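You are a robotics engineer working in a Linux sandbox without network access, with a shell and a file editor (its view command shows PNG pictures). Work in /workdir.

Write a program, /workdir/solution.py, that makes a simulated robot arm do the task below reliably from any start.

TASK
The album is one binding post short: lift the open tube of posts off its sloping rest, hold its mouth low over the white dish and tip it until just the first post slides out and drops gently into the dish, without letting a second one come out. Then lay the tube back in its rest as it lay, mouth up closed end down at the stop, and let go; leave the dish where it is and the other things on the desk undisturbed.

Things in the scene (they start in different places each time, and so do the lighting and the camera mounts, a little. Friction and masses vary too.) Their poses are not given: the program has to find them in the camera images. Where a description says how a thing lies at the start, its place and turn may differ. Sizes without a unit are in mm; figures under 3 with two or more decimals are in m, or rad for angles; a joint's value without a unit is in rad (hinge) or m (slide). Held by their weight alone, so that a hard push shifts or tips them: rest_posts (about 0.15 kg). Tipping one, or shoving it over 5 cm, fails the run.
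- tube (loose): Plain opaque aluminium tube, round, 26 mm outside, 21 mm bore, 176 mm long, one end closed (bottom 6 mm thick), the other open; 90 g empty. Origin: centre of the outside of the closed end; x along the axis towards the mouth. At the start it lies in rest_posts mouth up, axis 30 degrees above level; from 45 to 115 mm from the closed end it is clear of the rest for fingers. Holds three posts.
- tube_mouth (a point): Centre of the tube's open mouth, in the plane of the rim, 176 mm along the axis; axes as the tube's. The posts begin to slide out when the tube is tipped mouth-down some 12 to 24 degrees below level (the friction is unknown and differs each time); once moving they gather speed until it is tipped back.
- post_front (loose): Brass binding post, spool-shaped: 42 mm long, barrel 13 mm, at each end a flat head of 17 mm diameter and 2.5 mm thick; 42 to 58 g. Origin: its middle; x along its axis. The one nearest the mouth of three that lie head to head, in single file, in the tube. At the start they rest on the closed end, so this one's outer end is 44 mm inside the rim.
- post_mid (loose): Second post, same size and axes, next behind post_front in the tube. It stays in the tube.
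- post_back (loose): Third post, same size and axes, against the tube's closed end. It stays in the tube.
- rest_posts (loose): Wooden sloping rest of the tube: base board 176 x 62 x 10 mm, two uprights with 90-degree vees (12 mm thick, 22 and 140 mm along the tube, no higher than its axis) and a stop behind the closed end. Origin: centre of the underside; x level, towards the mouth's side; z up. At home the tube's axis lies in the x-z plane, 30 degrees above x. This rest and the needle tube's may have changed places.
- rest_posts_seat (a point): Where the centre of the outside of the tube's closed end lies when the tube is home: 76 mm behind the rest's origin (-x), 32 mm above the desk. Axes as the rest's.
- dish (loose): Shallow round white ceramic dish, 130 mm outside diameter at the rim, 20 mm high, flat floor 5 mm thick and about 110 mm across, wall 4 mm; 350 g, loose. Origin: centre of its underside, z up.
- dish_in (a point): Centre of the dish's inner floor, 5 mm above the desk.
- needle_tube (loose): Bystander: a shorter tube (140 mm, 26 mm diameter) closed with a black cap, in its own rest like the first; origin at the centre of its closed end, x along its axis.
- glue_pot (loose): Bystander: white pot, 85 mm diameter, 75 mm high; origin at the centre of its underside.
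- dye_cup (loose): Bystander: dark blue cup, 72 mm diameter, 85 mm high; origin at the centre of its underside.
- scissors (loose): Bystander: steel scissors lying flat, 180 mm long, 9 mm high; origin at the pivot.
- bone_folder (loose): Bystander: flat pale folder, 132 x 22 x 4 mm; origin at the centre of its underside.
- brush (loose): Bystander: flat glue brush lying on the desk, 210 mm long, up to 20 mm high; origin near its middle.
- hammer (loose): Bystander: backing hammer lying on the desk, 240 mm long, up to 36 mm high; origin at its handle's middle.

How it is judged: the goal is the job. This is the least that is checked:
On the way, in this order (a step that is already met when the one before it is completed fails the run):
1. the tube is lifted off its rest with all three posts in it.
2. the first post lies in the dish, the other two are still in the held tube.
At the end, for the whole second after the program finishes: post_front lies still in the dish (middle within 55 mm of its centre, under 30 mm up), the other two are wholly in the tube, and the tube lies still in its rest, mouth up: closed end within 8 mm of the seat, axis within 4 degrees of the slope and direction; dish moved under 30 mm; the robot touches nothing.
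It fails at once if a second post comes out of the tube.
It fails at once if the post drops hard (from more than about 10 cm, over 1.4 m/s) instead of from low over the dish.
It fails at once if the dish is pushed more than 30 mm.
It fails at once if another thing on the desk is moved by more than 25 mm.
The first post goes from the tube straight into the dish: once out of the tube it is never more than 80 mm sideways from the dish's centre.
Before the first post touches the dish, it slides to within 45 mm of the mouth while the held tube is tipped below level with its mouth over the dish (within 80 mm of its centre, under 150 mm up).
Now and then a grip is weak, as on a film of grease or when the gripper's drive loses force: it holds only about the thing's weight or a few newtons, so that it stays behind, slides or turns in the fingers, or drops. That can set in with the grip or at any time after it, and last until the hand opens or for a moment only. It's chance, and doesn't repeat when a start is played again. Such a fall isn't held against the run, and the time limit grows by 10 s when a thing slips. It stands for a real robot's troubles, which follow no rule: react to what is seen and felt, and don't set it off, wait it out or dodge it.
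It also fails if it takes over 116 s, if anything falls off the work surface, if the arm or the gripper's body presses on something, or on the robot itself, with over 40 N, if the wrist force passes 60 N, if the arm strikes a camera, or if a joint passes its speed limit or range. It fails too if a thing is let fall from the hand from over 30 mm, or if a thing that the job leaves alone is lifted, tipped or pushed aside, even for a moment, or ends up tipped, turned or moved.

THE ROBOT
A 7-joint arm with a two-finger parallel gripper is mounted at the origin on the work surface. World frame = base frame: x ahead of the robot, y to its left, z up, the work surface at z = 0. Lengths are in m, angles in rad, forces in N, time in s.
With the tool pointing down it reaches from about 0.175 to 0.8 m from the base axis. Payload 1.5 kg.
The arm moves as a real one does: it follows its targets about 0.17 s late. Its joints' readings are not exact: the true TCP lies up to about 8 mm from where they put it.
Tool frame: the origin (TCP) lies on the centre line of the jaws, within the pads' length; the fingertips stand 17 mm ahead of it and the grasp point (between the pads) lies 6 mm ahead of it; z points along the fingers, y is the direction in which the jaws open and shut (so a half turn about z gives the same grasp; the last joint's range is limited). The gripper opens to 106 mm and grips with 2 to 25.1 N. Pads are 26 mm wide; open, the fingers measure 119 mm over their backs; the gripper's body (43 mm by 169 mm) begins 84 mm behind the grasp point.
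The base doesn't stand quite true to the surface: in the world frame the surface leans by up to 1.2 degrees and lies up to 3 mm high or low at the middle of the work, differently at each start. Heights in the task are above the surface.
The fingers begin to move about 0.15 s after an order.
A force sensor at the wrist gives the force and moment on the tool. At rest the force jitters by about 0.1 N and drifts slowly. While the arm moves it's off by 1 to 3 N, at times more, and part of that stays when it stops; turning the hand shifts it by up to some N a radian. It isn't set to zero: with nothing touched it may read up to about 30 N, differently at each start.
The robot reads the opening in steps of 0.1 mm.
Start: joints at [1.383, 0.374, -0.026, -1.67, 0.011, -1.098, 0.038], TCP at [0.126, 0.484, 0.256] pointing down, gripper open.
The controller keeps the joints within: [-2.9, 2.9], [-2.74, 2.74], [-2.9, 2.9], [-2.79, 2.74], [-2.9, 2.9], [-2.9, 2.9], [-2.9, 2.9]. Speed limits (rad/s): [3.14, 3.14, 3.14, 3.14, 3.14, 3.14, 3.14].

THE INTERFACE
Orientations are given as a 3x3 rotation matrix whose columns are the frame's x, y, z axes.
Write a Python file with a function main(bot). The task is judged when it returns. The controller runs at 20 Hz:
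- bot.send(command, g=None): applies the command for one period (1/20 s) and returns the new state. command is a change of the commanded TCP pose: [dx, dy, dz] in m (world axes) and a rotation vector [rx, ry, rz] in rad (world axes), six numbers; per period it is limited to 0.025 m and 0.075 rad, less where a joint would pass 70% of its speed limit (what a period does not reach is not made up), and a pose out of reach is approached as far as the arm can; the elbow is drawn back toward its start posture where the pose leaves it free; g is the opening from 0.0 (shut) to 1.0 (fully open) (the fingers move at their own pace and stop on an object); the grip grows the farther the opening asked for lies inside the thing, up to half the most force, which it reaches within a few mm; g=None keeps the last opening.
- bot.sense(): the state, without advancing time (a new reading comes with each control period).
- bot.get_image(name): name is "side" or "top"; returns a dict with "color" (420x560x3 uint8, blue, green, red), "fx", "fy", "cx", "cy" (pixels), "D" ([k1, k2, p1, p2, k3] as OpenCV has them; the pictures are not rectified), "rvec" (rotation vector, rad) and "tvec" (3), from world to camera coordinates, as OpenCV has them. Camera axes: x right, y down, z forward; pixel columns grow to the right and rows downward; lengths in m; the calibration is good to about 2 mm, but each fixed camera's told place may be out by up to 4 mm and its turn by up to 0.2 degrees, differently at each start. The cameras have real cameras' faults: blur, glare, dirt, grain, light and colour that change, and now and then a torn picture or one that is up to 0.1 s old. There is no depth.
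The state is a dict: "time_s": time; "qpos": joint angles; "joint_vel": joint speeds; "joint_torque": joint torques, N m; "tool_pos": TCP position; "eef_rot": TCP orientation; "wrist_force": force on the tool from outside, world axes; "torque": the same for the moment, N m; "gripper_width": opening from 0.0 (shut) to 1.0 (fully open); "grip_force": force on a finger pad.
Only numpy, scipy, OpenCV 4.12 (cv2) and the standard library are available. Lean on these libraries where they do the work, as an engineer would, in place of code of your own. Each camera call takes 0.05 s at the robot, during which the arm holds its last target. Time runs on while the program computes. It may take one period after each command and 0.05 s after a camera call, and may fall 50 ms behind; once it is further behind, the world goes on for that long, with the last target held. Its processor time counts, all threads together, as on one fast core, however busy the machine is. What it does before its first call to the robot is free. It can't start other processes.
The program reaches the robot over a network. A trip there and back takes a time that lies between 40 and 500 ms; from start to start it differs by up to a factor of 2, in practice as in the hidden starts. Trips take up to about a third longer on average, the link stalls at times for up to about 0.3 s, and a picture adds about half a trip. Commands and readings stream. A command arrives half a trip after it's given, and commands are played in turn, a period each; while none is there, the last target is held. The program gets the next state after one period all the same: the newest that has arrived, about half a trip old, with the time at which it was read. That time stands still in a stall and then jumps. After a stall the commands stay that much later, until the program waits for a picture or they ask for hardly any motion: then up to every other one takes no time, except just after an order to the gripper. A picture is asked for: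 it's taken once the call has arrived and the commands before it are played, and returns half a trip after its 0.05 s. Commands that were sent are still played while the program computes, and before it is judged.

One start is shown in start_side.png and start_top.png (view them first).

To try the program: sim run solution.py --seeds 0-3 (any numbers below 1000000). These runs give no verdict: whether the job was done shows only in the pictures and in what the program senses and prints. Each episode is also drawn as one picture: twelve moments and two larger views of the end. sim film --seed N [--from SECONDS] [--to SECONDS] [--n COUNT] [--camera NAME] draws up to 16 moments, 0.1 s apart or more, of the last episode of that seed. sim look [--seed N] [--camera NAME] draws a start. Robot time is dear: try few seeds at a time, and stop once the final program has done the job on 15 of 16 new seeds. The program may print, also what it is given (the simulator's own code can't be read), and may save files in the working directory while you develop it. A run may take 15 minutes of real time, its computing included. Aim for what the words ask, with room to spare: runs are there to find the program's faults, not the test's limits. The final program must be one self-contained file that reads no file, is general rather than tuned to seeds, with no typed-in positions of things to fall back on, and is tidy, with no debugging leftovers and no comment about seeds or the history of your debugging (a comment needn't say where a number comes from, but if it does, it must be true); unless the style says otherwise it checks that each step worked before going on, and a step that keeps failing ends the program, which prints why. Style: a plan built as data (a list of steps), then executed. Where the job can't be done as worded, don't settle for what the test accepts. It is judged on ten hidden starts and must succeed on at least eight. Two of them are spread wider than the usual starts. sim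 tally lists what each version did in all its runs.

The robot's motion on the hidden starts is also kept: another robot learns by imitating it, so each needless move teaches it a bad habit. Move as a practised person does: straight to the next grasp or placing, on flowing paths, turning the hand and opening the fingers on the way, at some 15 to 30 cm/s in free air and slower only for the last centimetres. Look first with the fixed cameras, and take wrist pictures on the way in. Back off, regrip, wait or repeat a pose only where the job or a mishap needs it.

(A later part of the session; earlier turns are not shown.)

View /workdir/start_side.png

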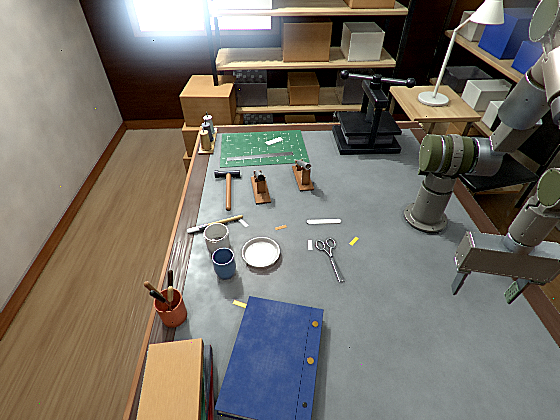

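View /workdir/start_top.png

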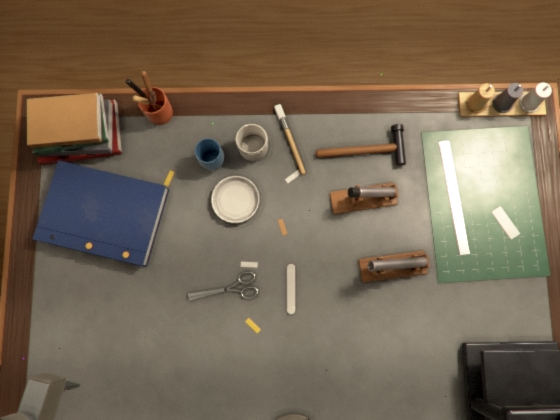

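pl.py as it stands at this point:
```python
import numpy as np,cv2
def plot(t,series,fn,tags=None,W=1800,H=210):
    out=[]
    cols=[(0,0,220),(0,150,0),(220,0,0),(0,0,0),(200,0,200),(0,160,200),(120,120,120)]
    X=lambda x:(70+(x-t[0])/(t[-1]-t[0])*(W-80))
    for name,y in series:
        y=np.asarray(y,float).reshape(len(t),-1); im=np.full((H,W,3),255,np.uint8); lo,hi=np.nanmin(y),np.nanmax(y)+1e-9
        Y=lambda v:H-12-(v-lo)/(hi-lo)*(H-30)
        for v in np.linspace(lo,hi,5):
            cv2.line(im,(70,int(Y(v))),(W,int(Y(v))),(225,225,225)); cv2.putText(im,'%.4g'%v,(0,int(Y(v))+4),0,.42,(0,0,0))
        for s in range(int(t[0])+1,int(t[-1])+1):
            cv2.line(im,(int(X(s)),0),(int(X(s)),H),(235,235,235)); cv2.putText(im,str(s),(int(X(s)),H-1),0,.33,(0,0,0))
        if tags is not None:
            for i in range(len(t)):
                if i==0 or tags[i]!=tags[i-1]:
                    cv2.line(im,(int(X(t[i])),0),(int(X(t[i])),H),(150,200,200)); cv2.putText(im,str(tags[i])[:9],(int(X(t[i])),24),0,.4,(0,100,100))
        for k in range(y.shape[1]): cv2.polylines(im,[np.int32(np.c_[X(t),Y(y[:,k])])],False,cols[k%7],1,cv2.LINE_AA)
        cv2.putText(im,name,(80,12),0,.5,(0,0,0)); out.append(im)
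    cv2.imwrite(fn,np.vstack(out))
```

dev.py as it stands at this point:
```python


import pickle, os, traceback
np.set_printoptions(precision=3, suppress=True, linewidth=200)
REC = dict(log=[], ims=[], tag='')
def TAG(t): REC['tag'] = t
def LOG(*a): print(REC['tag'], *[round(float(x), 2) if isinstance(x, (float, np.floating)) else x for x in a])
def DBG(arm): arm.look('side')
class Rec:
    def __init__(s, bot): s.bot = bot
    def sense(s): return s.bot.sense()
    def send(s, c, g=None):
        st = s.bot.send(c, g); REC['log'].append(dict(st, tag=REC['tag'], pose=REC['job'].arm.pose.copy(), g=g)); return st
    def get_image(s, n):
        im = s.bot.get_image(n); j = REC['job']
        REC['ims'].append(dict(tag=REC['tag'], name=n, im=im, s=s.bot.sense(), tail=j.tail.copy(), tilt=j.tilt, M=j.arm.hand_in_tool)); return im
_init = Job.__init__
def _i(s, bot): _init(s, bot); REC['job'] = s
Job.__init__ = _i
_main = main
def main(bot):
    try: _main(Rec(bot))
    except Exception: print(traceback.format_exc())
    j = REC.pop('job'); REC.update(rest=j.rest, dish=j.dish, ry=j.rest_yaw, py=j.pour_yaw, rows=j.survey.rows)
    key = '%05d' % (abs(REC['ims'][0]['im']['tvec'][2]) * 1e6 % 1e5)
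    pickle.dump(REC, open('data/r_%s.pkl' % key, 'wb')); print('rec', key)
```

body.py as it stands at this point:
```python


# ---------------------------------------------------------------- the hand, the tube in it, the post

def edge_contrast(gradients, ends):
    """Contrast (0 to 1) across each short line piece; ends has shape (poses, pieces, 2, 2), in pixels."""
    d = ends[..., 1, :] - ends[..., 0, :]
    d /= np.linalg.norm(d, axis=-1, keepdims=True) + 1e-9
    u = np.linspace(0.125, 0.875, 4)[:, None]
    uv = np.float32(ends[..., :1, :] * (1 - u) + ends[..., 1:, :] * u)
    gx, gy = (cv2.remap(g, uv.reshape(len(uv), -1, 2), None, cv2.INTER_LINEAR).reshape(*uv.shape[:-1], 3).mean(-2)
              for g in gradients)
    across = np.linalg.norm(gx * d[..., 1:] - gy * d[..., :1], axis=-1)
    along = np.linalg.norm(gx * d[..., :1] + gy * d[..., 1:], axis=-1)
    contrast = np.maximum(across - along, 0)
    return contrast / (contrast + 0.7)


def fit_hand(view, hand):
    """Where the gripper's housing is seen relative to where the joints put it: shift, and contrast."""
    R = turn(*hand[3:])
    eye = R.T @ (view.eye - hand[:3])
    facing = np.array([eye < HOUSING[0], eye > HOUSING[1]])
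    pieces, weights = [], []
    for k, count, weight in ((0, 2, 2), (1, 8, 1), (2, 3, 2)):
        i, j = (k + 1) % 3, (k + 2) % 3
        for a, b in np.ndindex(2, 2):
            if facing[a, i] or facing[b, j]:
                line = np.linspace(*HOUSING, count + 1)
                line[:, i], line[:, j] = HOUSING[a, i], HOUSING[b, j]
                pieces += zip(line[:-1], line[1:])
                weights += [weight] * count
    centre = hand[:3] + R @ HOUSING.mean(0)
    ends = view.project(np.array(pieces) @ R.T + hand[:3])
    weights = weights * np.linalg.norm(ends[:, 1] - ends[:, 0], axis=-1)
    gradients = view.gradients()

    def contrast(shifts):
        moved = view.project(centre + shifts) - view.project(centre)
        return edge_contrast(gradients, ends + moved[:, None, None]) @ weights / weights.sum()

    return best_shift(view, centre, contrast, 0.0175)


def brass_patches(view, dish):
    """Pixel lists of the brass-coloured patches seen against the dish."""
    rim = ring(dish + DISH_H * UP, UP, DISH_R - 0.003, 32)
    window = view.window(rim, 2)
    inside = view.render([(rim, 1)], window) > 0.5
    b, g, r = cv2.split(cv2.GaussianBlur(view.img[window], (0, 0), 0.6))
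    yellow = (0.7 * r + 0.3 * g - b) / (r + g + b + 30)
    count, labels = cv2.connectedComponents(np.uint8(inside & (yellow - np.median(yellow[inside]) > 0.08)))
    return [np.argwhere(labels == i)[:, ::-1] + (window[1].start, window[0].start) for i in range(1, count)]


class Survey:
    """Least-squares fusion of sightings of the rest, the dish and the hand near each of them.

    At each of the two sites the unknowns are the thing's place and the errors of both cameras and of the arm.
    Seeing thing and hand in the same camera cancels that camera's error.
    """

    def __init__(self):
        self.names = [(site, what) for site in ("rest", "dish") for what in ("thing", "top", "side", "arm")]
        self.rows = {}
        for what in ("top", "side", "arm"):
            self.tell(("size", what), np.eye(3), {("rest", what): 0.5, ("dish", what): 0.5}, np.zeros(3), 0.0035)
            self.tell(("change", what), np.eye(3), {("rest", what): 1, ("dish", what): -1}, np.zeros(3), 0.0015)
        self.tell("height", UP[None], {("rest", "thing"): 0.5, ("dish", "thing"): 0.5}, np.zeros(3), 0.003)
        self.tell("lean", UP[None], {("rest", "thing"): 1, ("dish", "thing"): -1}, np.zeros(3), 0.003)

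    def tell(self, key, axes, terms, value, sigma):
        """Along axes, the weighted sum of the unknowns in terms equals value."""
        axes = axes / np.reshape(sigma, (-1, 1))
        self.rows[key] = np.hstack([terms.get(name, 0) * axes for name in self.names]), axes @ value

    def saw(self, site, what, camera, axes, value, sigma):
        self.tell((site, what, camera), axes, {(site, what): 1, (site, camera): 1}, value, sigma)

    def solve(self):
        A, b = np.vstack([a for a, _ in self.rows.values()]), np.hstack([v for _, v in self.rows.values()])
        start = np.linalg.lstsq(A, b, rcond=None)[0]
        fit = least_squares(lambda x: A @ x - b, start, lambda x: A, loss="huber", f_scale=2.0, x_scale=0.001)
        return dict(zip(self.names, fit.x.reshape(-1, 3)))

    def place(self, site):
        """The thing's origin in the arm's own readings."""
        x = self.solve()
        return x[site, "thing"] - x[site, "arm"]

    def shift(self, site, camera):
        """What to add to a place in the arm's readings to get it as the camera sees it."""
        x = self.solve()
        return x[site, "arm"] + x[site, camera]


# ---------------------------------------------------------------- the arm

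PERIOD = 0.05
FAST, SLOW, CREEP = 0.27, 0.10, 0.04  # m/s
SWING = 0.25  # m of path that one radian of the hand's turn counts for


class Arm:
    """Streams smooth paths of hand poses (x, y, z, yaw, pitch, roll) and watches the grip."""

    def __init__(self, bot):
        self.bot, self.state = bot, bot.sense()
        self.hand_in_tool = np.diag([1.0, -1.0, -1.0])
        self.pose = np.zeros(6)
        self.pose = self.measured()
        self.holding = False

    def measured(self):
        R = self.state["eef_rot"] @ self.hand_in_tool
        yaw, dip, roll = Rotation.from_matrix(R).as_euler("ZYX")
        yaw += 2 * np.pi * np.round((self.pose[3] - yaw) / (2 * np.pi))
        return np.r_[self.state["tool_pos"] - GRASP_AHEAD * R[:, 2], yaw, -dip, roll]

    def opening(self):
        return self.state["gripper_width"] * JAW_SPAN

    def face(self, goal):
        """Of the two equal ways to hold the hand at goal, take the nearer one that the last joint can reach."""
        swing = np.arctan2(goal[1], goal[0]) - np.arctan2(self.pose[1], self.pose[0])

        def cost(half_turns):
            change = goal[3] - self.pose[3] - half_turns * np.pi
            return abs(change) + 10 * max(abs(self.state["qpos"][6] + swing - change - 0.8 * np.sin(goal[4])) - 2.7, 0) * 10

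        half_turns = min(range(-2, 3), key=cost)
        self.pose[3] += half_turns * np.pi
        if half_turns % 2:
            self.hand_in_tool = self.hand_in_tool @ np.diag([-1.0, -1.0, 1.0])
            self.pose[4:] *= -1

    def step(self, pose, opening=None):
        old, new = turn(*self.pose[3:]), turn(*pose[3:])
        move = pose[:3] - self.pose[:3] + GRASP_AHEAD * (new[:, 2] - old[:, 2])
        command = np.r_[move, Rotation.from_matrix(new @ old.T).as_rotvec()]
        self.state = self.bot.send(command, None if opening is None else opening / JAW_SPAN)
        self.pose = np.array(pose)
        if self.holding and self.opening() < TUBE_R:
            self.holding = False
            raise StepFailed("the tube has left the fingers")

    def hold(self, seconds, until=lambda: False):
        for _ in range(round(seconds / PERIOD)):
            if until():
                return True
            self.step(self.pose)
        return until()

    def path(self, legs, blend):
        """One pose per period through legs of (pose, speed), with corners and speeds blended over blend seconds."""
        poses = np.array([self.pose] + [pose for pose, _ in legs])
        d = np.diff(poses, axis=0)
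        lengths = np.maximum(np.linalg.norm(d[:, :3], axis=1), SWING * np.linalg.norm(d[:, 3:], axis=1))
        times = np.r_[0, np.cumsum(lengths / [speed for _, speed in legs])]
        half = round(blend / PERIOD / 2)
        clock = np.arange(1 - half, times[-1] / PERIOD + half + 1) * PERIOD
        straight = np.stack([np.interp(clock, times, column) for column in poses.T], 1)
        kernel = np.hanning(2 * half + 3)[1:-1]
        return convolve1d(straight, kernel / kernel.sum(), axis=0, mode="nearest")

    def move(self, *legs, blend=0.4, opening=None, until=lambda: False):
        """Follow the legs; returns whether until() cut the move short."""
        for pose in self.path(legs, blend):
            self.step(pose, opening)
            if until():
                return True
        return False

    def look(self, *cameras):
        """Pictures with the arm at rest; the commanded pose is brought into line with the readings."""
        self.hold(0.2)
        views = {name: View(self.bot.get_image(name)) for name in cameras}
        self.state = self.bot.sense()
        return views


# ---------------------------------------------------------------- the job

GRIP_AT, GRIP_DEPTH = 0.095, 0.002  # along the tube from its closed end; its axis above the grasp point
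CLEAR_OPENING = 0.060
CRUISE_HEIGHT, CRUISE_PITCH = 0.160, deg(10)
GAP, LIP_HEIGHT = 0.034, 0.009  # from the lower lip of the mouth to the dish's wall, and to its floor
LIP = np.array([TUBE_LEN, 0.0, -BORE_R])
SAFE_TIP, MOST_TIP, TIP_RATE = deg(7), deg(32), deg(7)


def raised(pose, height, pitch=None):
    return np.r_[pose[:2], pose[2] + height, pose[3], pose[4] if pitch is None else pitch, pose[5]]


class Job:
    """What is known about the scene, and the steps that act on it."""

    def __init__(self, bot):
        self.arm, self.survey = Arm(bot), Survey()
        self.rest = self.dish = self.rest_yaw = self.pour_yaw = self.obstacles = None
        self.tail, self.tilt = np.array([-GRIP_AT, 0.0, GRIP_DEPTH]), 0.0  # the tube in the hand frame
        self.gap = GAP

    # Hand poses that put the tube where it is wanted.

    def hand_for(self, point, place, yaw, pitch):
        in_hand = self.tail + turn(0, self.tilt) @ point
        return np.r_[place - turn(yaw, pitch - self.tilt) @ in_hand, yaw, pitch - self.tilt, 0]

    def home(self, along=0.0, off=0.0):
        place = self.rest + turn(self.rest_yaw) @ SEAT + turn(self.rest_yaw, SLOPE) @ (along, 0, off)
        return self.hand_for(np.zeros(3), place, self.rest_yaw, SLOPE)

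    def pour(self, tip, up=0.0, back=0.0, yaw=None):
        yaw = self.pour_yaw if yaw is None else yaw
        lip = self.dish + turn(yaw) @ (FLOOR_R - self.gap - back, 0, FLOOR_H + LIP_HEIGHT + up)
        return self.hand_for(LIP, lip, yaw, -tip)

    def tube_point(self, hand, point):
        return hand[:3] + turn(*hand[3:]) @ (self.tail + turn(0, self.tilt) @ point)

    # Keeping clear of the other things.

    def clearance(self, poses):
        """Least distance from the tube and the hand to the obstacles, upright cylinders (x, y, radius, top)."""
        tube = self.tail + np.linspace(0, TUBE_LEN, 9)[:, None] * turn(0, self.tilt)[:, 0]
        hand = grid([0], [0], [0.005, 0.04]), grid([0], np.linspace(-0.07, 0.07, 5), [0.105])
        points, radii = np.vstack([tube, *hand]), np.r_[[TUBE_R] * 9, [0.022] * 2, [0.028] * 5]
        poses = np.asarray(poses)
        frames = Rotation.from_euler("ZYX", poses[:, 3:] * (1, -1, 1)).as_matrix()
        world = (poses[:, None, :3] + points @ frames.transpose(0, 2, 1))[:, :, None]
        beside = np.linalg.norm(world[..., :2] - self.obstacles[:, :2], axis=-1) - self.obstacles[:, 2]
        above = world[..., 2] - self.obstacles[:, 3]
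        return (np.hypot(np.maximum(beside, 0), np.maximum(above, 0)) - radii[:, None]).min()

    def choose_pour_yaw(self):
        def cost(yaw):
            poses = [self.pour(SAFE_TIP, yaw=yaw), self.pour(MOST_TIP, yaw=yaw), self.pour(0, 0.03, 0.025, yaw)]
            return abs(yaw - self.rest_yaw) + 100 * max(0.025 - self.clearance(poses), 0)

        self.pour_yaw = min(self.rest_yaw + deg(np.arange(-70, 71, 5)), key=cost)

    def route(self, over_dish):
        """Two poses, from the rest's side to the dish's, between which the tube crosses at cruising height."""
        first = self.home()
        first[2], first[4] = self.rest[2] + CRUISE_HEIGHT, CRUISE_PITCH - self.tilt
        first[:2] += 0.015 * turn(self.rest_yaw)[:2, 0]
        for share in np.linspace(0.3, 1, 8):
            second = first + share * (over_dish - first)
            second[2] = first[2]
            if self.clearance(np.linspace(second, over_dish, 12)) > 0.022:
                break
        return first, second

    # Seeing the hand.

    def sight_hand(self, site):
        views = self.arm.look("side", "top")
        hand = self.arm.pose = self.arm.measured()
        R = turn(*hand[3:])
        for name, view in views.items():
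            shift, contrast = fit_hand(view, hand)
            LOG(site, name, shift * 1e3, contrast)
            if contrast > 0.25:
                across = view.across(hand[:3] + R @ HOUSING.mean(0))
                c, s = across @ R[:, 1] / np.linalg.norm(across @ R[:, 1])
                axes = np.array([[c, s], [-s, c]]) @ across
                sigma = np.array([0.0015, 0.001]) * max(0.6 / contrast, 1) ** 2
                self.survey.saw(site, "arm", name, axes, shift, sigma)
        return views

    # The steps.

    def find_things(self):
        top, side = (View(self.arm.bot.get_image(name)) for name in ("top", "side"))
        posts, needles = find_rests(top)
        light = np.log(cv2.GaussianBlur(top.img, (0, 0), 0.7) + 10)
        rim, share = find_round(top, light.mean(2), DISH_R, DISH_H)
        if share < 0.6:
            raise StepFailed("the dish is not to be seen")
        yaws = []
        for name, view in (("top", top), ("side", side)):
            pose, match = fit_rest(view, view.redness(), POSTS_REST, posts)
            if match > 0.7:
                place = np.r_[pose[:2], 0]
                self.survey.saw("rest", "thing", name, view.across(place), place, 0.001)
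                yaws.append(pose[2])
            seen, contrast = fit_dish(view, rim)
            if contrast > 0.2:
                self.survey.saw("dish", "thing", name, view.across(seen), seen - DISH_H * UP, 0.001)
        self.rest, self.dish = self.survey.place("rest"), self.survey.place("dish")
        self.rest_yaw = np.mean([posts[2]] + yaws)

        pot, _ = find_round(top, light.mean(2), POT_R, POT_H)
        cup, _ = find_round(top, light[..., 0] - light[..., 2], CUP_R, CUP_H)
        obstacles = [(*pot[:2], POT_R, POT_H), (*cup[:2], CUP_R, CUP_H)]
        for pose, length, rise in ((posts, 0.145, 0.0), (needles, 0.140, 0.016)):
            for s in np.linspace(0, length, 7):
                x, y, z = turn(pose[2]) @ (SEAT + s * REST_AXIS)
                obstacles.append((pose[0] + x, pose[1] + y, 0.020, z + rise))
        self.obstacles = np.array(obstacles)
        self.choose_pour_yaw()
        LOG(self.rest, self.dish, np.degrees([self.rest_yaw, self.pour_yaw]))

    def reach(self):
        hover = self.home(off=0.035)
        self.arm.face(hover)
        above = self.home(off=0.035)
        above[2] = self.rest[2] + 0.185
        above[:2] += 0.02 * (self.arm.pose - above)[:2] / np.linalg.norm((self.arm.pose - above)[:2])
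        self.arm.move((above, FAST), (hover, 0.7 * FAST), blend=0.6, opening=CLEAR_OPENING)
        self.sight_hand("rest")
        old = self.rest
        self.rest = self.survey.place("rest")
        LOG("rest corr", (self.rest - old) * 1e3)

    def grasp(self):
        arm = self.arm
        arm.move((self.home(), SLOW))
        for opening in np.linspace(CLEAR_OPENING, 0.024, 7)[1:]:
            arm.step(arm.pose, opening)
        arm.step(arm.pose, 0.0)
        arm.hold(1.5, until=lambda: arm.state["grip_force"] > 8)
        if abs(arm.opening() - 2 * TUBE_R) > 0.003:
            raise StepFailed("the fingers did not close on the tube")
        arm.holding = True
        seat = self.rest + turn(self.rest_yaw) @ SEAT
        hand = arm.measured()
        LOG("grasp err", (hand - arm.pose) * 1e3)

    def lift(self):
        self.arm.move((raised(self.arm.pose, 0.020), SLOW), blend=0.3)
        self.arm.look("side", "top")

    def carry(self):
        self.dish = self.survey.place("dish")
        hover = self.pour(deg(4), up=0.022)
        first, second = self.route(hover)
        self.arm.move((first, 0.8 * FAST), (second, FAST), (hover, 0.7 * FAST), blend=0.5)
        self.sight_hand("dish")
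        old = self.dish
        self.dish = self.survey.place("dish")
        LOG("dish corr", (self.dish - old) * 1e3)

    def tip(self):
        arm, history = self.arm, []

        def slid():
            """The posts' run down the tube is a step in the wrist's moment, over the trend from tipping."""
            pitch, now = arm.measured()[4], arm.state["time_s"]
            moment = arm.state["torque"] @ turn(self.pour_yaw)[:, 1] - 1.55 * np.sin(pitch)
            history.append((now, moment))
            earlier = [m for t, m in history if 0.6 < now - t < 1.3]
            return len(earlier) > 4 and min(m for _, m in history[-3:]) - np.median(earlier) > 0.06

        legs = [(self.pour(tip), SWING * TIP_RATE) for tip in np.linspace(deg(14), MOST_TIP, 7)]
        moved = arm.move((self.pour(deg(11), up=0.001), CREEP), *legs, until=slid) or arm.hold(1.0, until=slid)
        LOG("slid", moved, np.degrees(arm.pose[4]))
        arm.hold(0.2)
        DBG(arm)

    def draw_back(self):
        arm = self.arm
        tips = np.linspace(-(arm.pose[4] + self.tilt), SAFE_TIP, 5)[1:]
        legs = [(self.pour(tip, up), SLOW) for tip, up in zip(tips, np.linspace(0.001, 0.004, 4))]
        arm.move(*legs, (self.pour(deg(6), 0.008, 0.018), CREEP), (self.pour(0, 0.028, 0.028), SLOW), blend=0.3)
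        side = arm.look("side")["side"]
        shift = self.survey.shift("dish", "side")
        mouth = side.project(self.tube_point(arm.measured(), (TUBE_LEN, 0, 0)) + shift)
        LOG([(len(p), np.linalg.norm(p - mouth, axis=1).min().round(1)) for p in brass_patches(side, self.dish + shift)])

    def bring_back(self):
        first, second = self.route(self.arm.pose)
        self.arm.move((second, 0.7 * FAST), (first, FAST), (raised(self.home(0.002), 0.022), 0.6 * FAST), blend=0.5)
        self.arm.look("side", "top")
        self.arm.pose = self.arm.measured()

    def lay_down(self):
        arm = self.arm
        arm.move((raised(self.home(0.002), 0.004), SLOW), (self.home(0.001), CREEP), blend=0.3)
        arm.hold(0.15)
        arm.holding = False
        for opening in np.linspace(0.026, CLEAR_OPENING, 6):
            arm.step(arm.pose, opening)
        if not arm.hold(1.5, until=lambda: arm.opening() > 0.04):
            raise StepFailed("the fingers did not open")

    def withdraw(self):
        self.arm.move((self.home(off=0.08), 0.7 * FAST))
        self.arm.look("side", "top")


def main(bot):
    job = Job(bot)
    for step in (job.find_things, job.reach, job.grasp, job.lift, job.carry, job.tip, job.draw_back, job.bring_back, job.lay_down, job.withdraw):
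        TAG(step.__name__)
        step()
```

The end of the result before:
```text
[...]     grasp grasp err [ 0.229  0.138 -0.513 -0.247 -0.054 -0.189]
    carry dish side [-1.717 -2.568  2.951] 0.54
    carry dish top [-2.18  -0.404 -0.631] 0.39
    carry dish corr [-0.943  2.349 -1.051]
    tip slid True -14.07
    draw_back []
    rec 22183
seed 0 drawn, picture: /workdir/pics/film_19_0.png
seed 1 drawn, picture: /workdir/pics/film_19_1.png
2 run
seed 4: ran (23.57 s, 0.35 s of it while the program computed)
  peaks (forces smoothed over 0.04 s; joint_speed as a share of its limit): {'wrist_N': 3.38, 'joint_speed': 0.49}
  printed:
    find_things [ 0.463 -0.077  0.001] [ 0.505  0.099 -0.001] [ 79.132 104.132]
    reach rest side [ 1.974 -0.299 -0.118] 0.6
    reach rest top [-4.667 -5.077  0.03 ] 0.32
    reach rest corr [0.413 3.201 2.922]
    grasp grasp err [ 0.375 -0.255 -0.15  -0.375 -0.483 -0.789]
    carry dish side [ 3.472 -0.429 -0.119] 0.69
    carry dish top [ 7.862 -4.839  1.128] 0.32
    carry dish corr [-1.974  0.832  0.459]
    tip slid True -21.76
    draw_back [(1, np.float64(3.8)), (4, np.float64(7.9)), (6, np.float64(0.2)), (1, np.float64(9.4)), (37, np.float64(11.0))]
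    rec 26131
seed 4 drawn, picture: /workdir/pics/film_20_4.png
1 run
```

```bash
cd /workdir; cat > show.py <<'E'
import sys,pickle
exec(open('vis.py').read()+open('body.py').read())
from pl import plot
def hand_of(e):
    R=e['s']['eef_rot']@e['M']; y,d,r=Rotation.from_matrix(R).as_euler('ZYX'); return np.r_[e['s']['tool_pos']-.006*R[:,2],y,-d,r]
if __name__=='__main__':
  rows=[];P=[]
  for k in sys.argv[1:]:
    d=pickle.load(open('data/r_%s.pkl'%k,'rb')); T=[]
    for e in d['ims'][2:]:
        v=View(e['im']); h=hand_of(e); c=v.project(h[:3]+turn(*h[3:])@(.04,0,0)); n=70 if e['name']=='side' else 110
        im=cv2.resize(cv2.getRectSubPix(e['im']['color'],(n,n),tuple(map(float,c))),(320,320),interpolation=cv2.INTER_CUBIC); cv2.putText(im,k+' '+e['tag'],(2,14),0,.5,(0,0,255)); T.append(im)
    T+=[T[0]*0]*(-len(T)%6); rows+=[np.hstack(T[i:i+6]) for i in range(0,len(T),6)]
    L=[l for l in d['log'] if l['tag']!='reach']; g=lambda k:np.array([l[k] for l in L]); t=g('time_s'); Rz=turn(d['py']); R=g('eef_rot')@d['ims'][-1]['M']; sp=R[:,2,0]
    F=g('wrist_force');M=g('torque')
    plot(t,[(k+' F',(F-F[0])@Rz),('M-1.55sin; grip/100',np.c_[((M-M[0])@Rz-np.outer(1.55*(sp-sp[0]),[0,1,0]))[:,:2],g('grip_force')/100,sp/3])],'p.png',g('tag')); P.append(cv2.imread('p.png'))
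  cv2.imwrite('a.png',np.vstack(rows)); cv2.imwrite('b.png',np.vstack(P))
E
python3 show.py 94830 22183 26131
```

View /workdir/a.png

View /workdir/b.png

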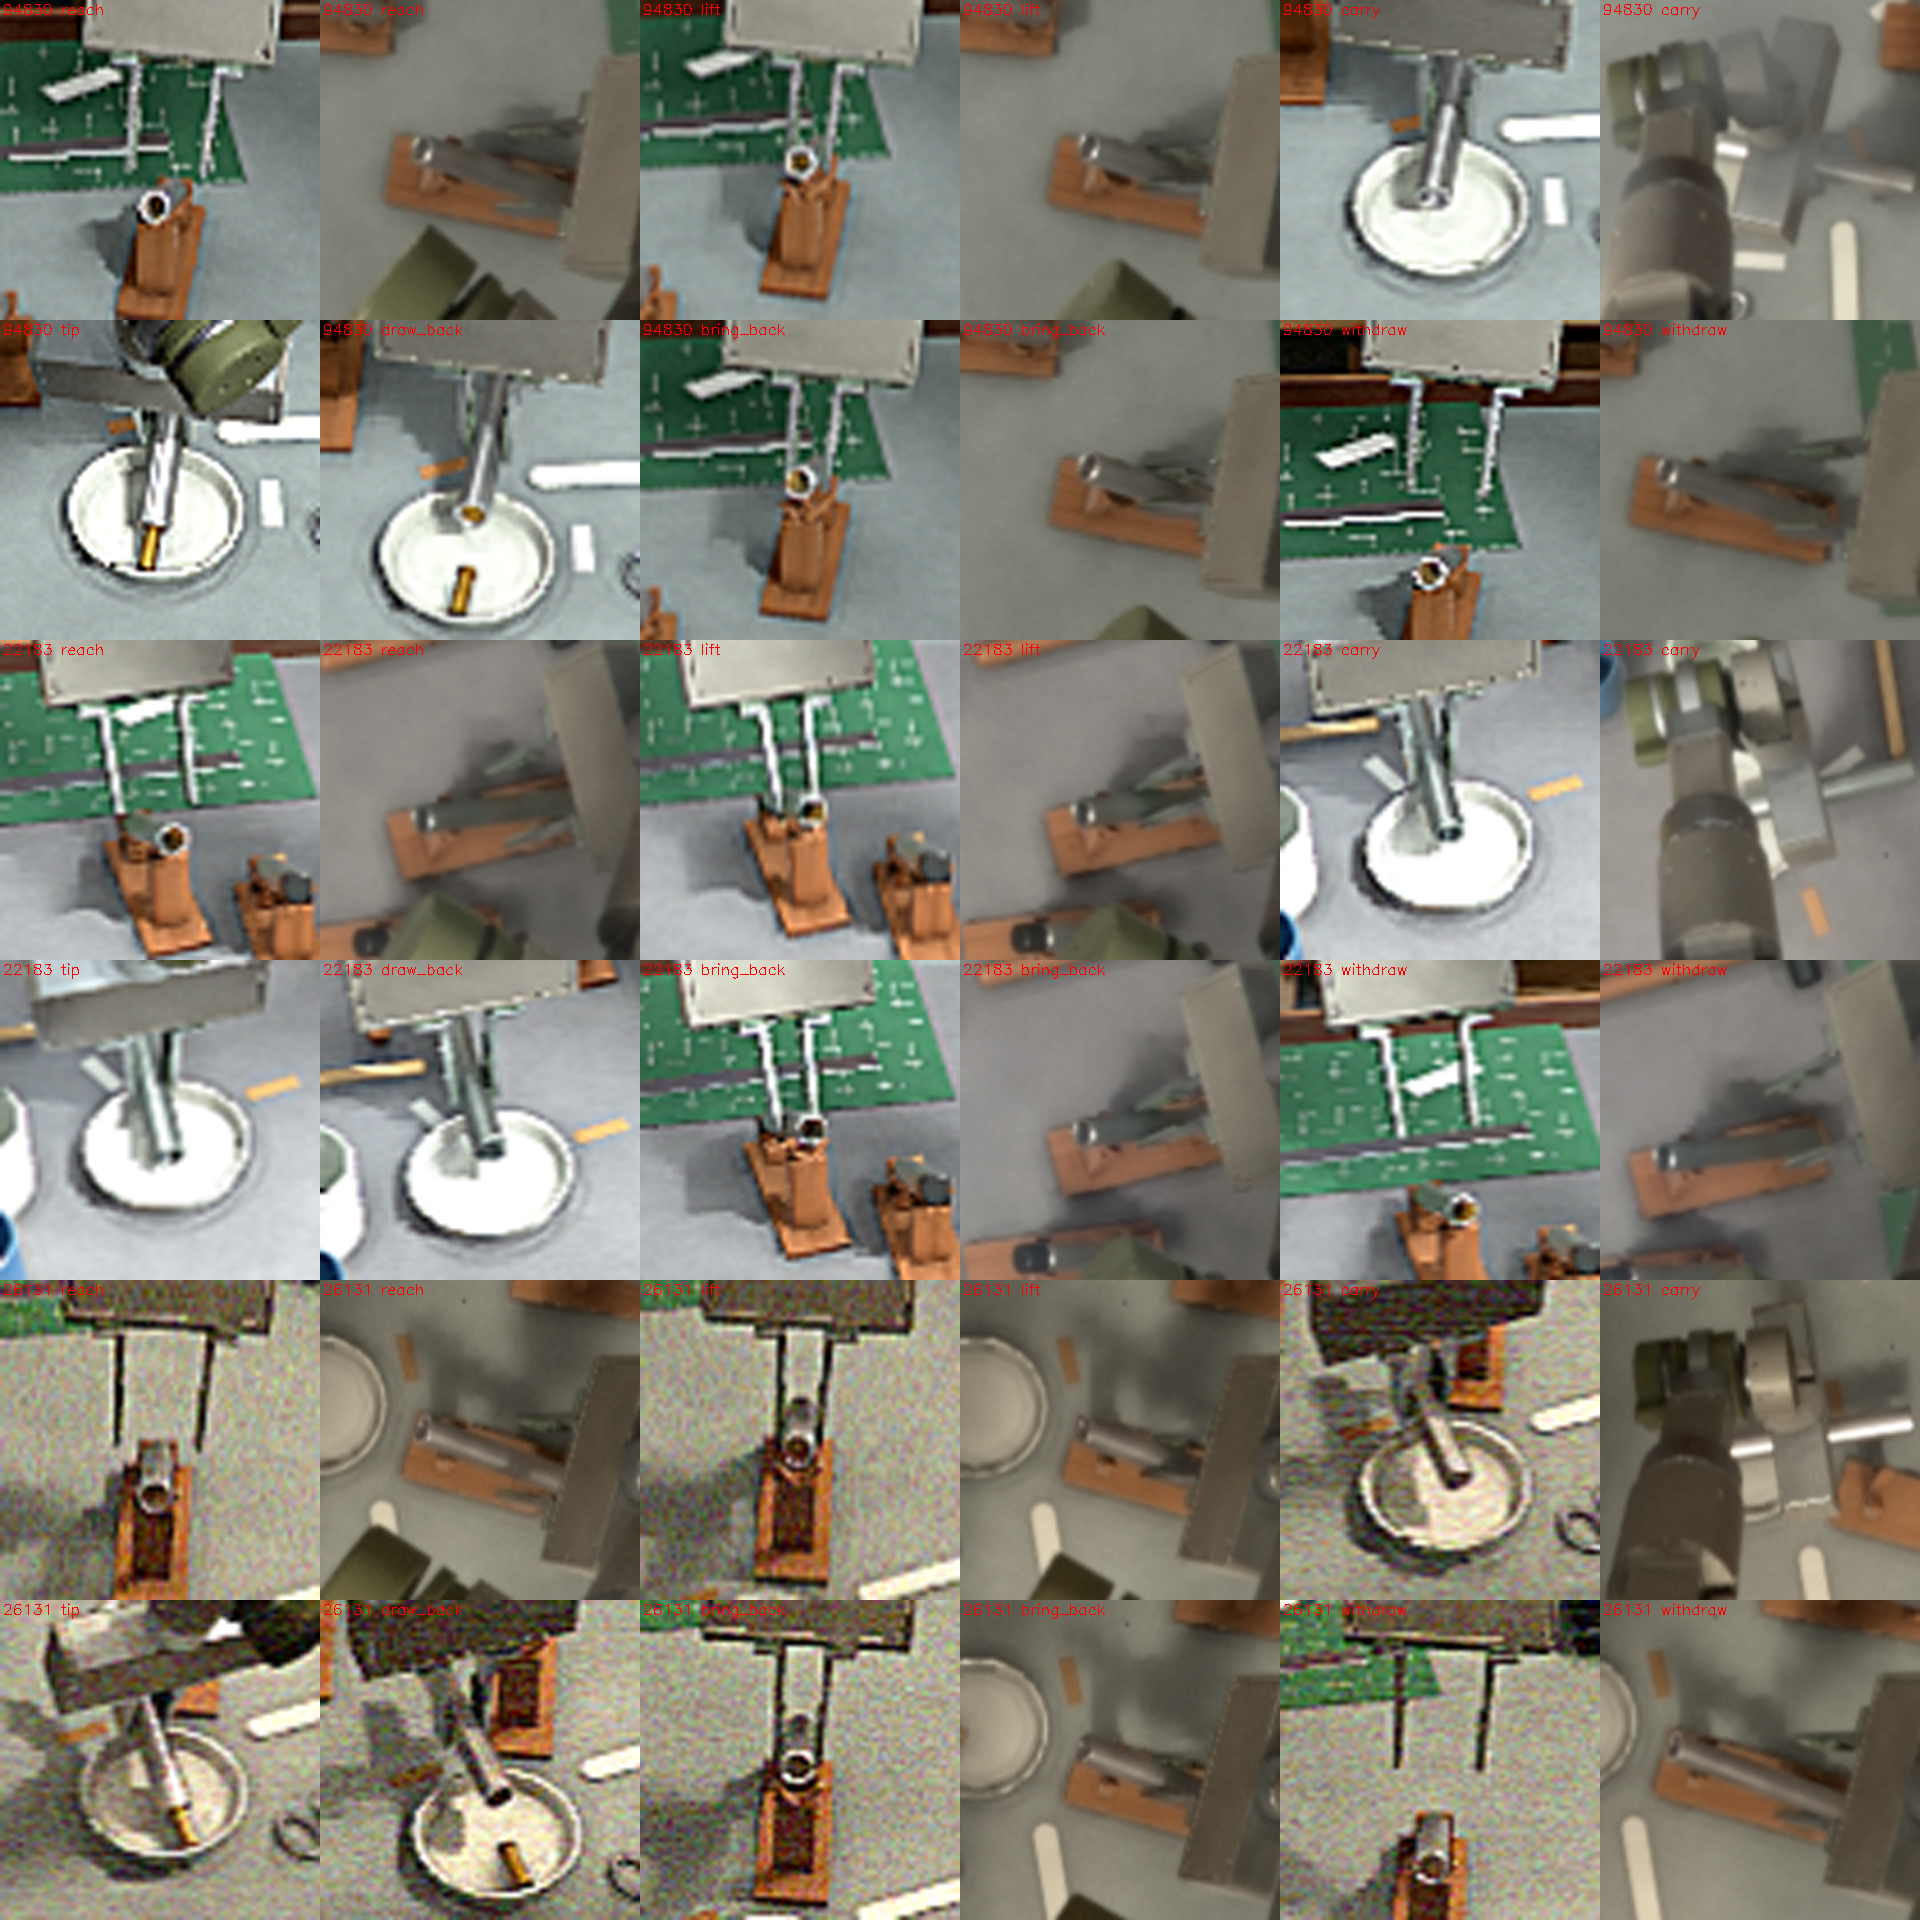

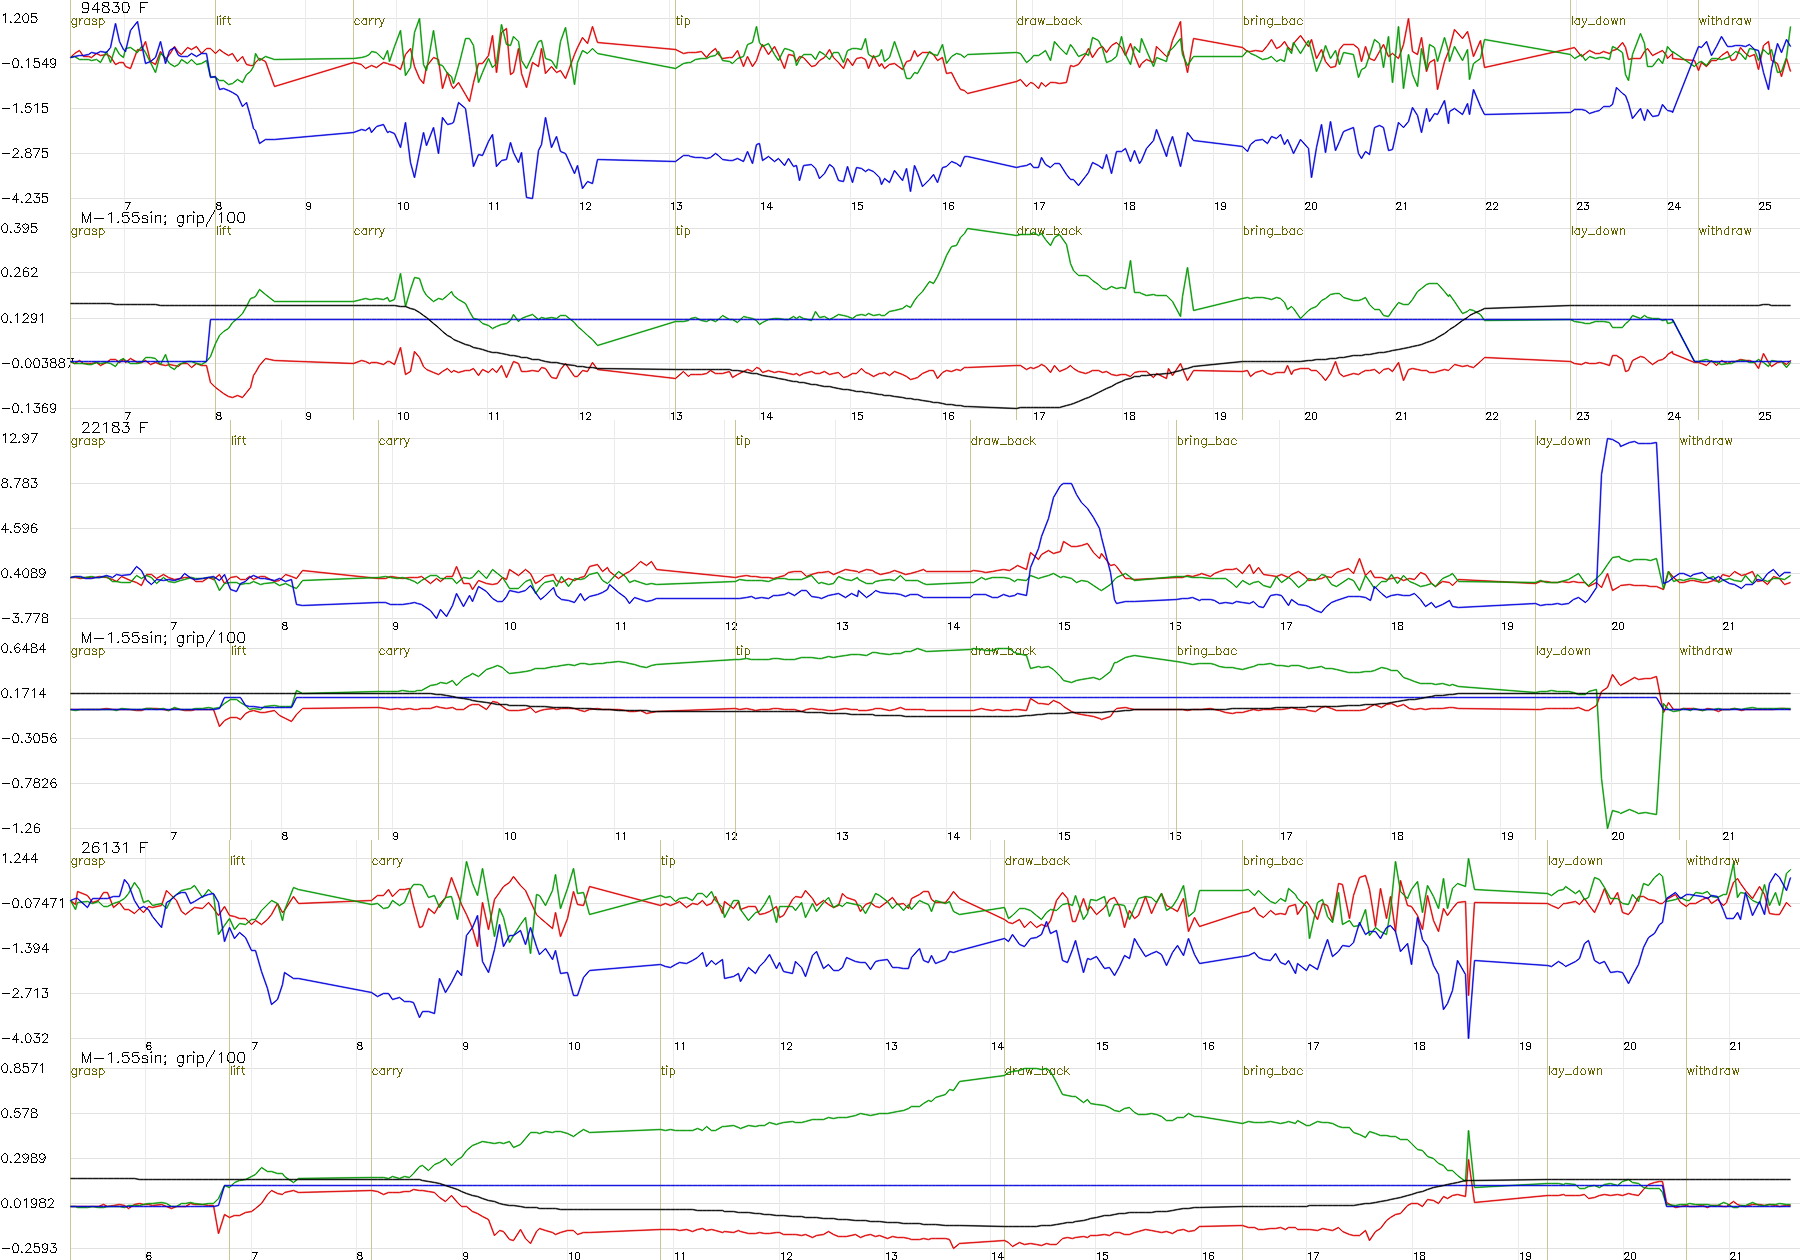

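```bash
cd /workdir; python3 - <<'E'
s=open('body.py').read()
s=s.replace('''def brass_patches''','''def tube_contrast(view, gradients, hand, holds):
    """How well the tube's outline shows for each way it may sit in the hand: rows of (along, depth, tilt)."""
    R = turn(*hand[3:])
    eye = R.T @ (view.eye - hand[:3])
    along, depth, tilt = holds.T
    axis = np.stack([np.cos(tilt), 0 * tilt, np.sin(tilt)], -1)
    tail = depth[:, None] * np.cross(axis, (0, 1, 0)) - along[:, None] * axis
    ray = eye / np.linalg.norm(eye)
    flank = np.cross(axis, ray)
    flank /= np.linalg.norm(flank, axis=1, keepdims=True)
    away = np.cross(axis, flank)
    facing = axis @ ray

    # Outline pieces in the tube's own terms: (along the axis, towards a flank, away from the camera).
    def arc(s, radius, start):
        a = start + np.linspace(0, np.pi, 5)
        return np.stack([np.full(5, s), radius * np.cos(a), radius * np.sin(a)], 1)

    always = np.ones(len(holds))
    lines = [(np.linspace((0, y, 0), (TUBE_LEN, y, 0), 9), 0.5 * always) for y in (-TUBE_R, TUBE_R)]
    lines += [(arc(TUBE_LEN, TUBE_R, 0), 2.0 * (facing > 0)), (arc(TUBE_LEN, TUBE_R, np.pi), 2.0 * (facing <= 0)),
              (arc(0, TUBE_R, 0), 2.0 * (facing < 0)), (arc(0, TUBE_R, np.pi), 2.0 * (facing >= 0))]
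    lines += [(arc(TUBE_LEN, BORE_R - 0.001, start), 2.0 * (facing > 0.4)) for start in (0, np.pi)]
    pieces = np.vstack([np.stack([line[:-1], line[1:]], 1) for line, _ in lines])
    weights = np.hstack([np.tile(w[:, None], len(line) - 1) for line, w in lines])
    points = tail[:, None, None] + np.einsum("pek,hkj->hpej", pieces, np.stack([axis, flank, away], 1))

    cuts = (HOUSING[:, None, None] - points.mean(2)) / ray
    hidden = cuts.min(0).max(-1) < cuts.max(0).min(-1)
    ends = view.project(points @ R.T + hand[:3])
    lengths = np.linalg.norm(ends[:, :, 1] - ends[:, :, 0], axis=-1)
    return np.sum(weights * ~hidden * lengths * (edge_contrast(gradients, ends) - 0.3), 1)


def brass_patches''')
open('body.py','w').write(s)
E
cat > t8.py <<'E'
from show import *
import time
np.set_printoptions(precision=2,suppress=True,linewidth=200)
d=pickle.load(open('data/r_22183.pkl','rb'))
for l in d['log']:
    if 7.3<l['time_s']<8.4: print(round(l['time_s'],2),round(l['grip_force'],2),round(l['gripper_width']*106,1),l['tool_pos'][2].round(4),l['wrist_force'][2].round(2))
T=[]
for k in sys.argv[1:]:
    d=pickle.load(open('data/r_%s.pkl'%k,'rb')); S=Survey(); S.rows=d['rows']
    for tag,site in(('lift','rest'),('carry','dish'),('draw_back','dish'),('bring_back','rest')):
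        E=[e for e in d['ims'] if e['tag']==tag]; V=[]
        for e in E:
            v=View(e['im']); h=hand_of(e); h[:3]+=S.shift(site,e['name']); V.append((v,v.gradients(),h))
        f=lambda H:sum(tube_contrast(v,g,h,H) for v,g,h in V)
        t0=time.time(); H=grid(np.arange(.070,.121,.0025),np.arange(-.013,.011,.002),deg(np.arange(-20,70,2.))); sc=f(H); b=H[sc.argmax()]; t1=time.time()-t0
        H2=grid(np.arange(.085,.105,.001),np.arange(-.013,.015,.001),[0]); s2=f(H2); b2=H2[s2.argmax()]
        print(k,tag,b*(1e3,1e3,57.3),sc.max().round(1),b2[:2]*1e3,s2.max().round(1),f(np.array([[.095,.002,0]])),round(t1,2))
        if len(V)==2:
          for v,g,h in V:
            c=v.project(h[:3]+turn(*h[3:])@(.0,0,0)).round(); n=60 if v.focal[0]<400 else 96; z=480/n
            im=cv2.resize(cv2.getRectSubPix(v.img,(n+1,n+1),tuple(c)),None,fx=z,fy=z,interpolation=cv2.INTER_CUBIC).clip(0,255).astype(np.uint8)[:480,:480].copy()
            for bb,col in((b,(0,0,255)),(b2,(255,0,0))):
              for s in(0,TUBE_LEN):
                ax=turn(*h[3:])@turn(0,bb[2]); cv2.polylines(im,[np.int32((v.project(ring(h[:3]+ax@(s-bb[0],0,bb[1]),ax[:,0],TUBE_R))-c+n/2+.5)*z)],True,col)
            T.append(cv2.resize(im,(320,320),interpolation=cv2.INTER_AREA))
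cv2.imwrite('a.png',np.vstack([np.hstack(T[i:i+6]) for i in range(0,len(T),6)]))
E
python3 t8.py 94830 22183 26131
```

View /workdir/a.png

```text
7.34 0.0 39.0 0.0849 -4.44
7.38 0.0 33.9 0.0849 -4.35
7.44 0.39 27.1 0.0851 -4.77
7.48 12.53 25.9 0.0851 -4.17
7.54 12.54 25.9 0.0851 -5.61
7.59 12.54 25.9 0.0851 -5.76
7.63 12.59 25.9 0.0851 -5.02
7.67 3.46 25.9 0.0854 -4.85
7.71 2.53 25.9 0.0856 -4.41
7.75 2.33 25.9 0.0858 -4.23
7.81 2.3 25.9 0.0858 -4.52
7.85 2.3 25.9 0.0859 -4.58
7.93 2.29 25.9 0.0869 -4.75
7.98 2.29 25.9 0.0888 -4.53
8.03 2.29 25.9 0.0917 -4.86
8.09 2.29 25.9 0.0957 -4.6
8.13 12.55 25.9 0.0984 -6.95
8.19 12.55 25.9 0.101 -7.04
94830 lift [110.   3.  -4.] 32.2 [102.  -1.] 28.5 [19.45] 1.59
94830 carry [95.  1. -6.] 15.7 [94. -6.] 16.0 [12.7] 1.56
94830 draw_back [112.5 -13.   -4. ] 27.6 [104.  -6.] 25.3 [22.8] 0.71
94830 bring_back [110.   3.  -4.] 36.7 [103.  -3.] 26.5 [16.17] 1.59
22183 lift [102.5   7.  -12. ] 33.2 [102.  -7.] 27.7 [-0.55] 1.42
22183 carry [102.5   7.  -10. ] 24.9 [103.  -7.] 22.2 [8.06] 1.37
22183 draw_back [102.5   7.  -10. ] 31.8 [100.  -3.] 30.3 [27.74] 0.81
22183 bring_back [102.5   9.  -12. ] 34.2 [104.  -8.] 29.8 [3.74] 1.58
26131 lift [92.5   9.   68.01] 25.4 [88.  4.] 22.8 [15.64] 1.63
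26131 carry [95. -1.  0.] 35.7 [95. -0.] 36.3 [32.91] 1.5
26131 draw_back [90.  5.  0.] 35.4 [89.  6.] 35.5 [26.37] 0.76
26131 bring_back [95.  7. -6.] 30.1 [94.  3.] 30.0 [29.94] 1.43
```

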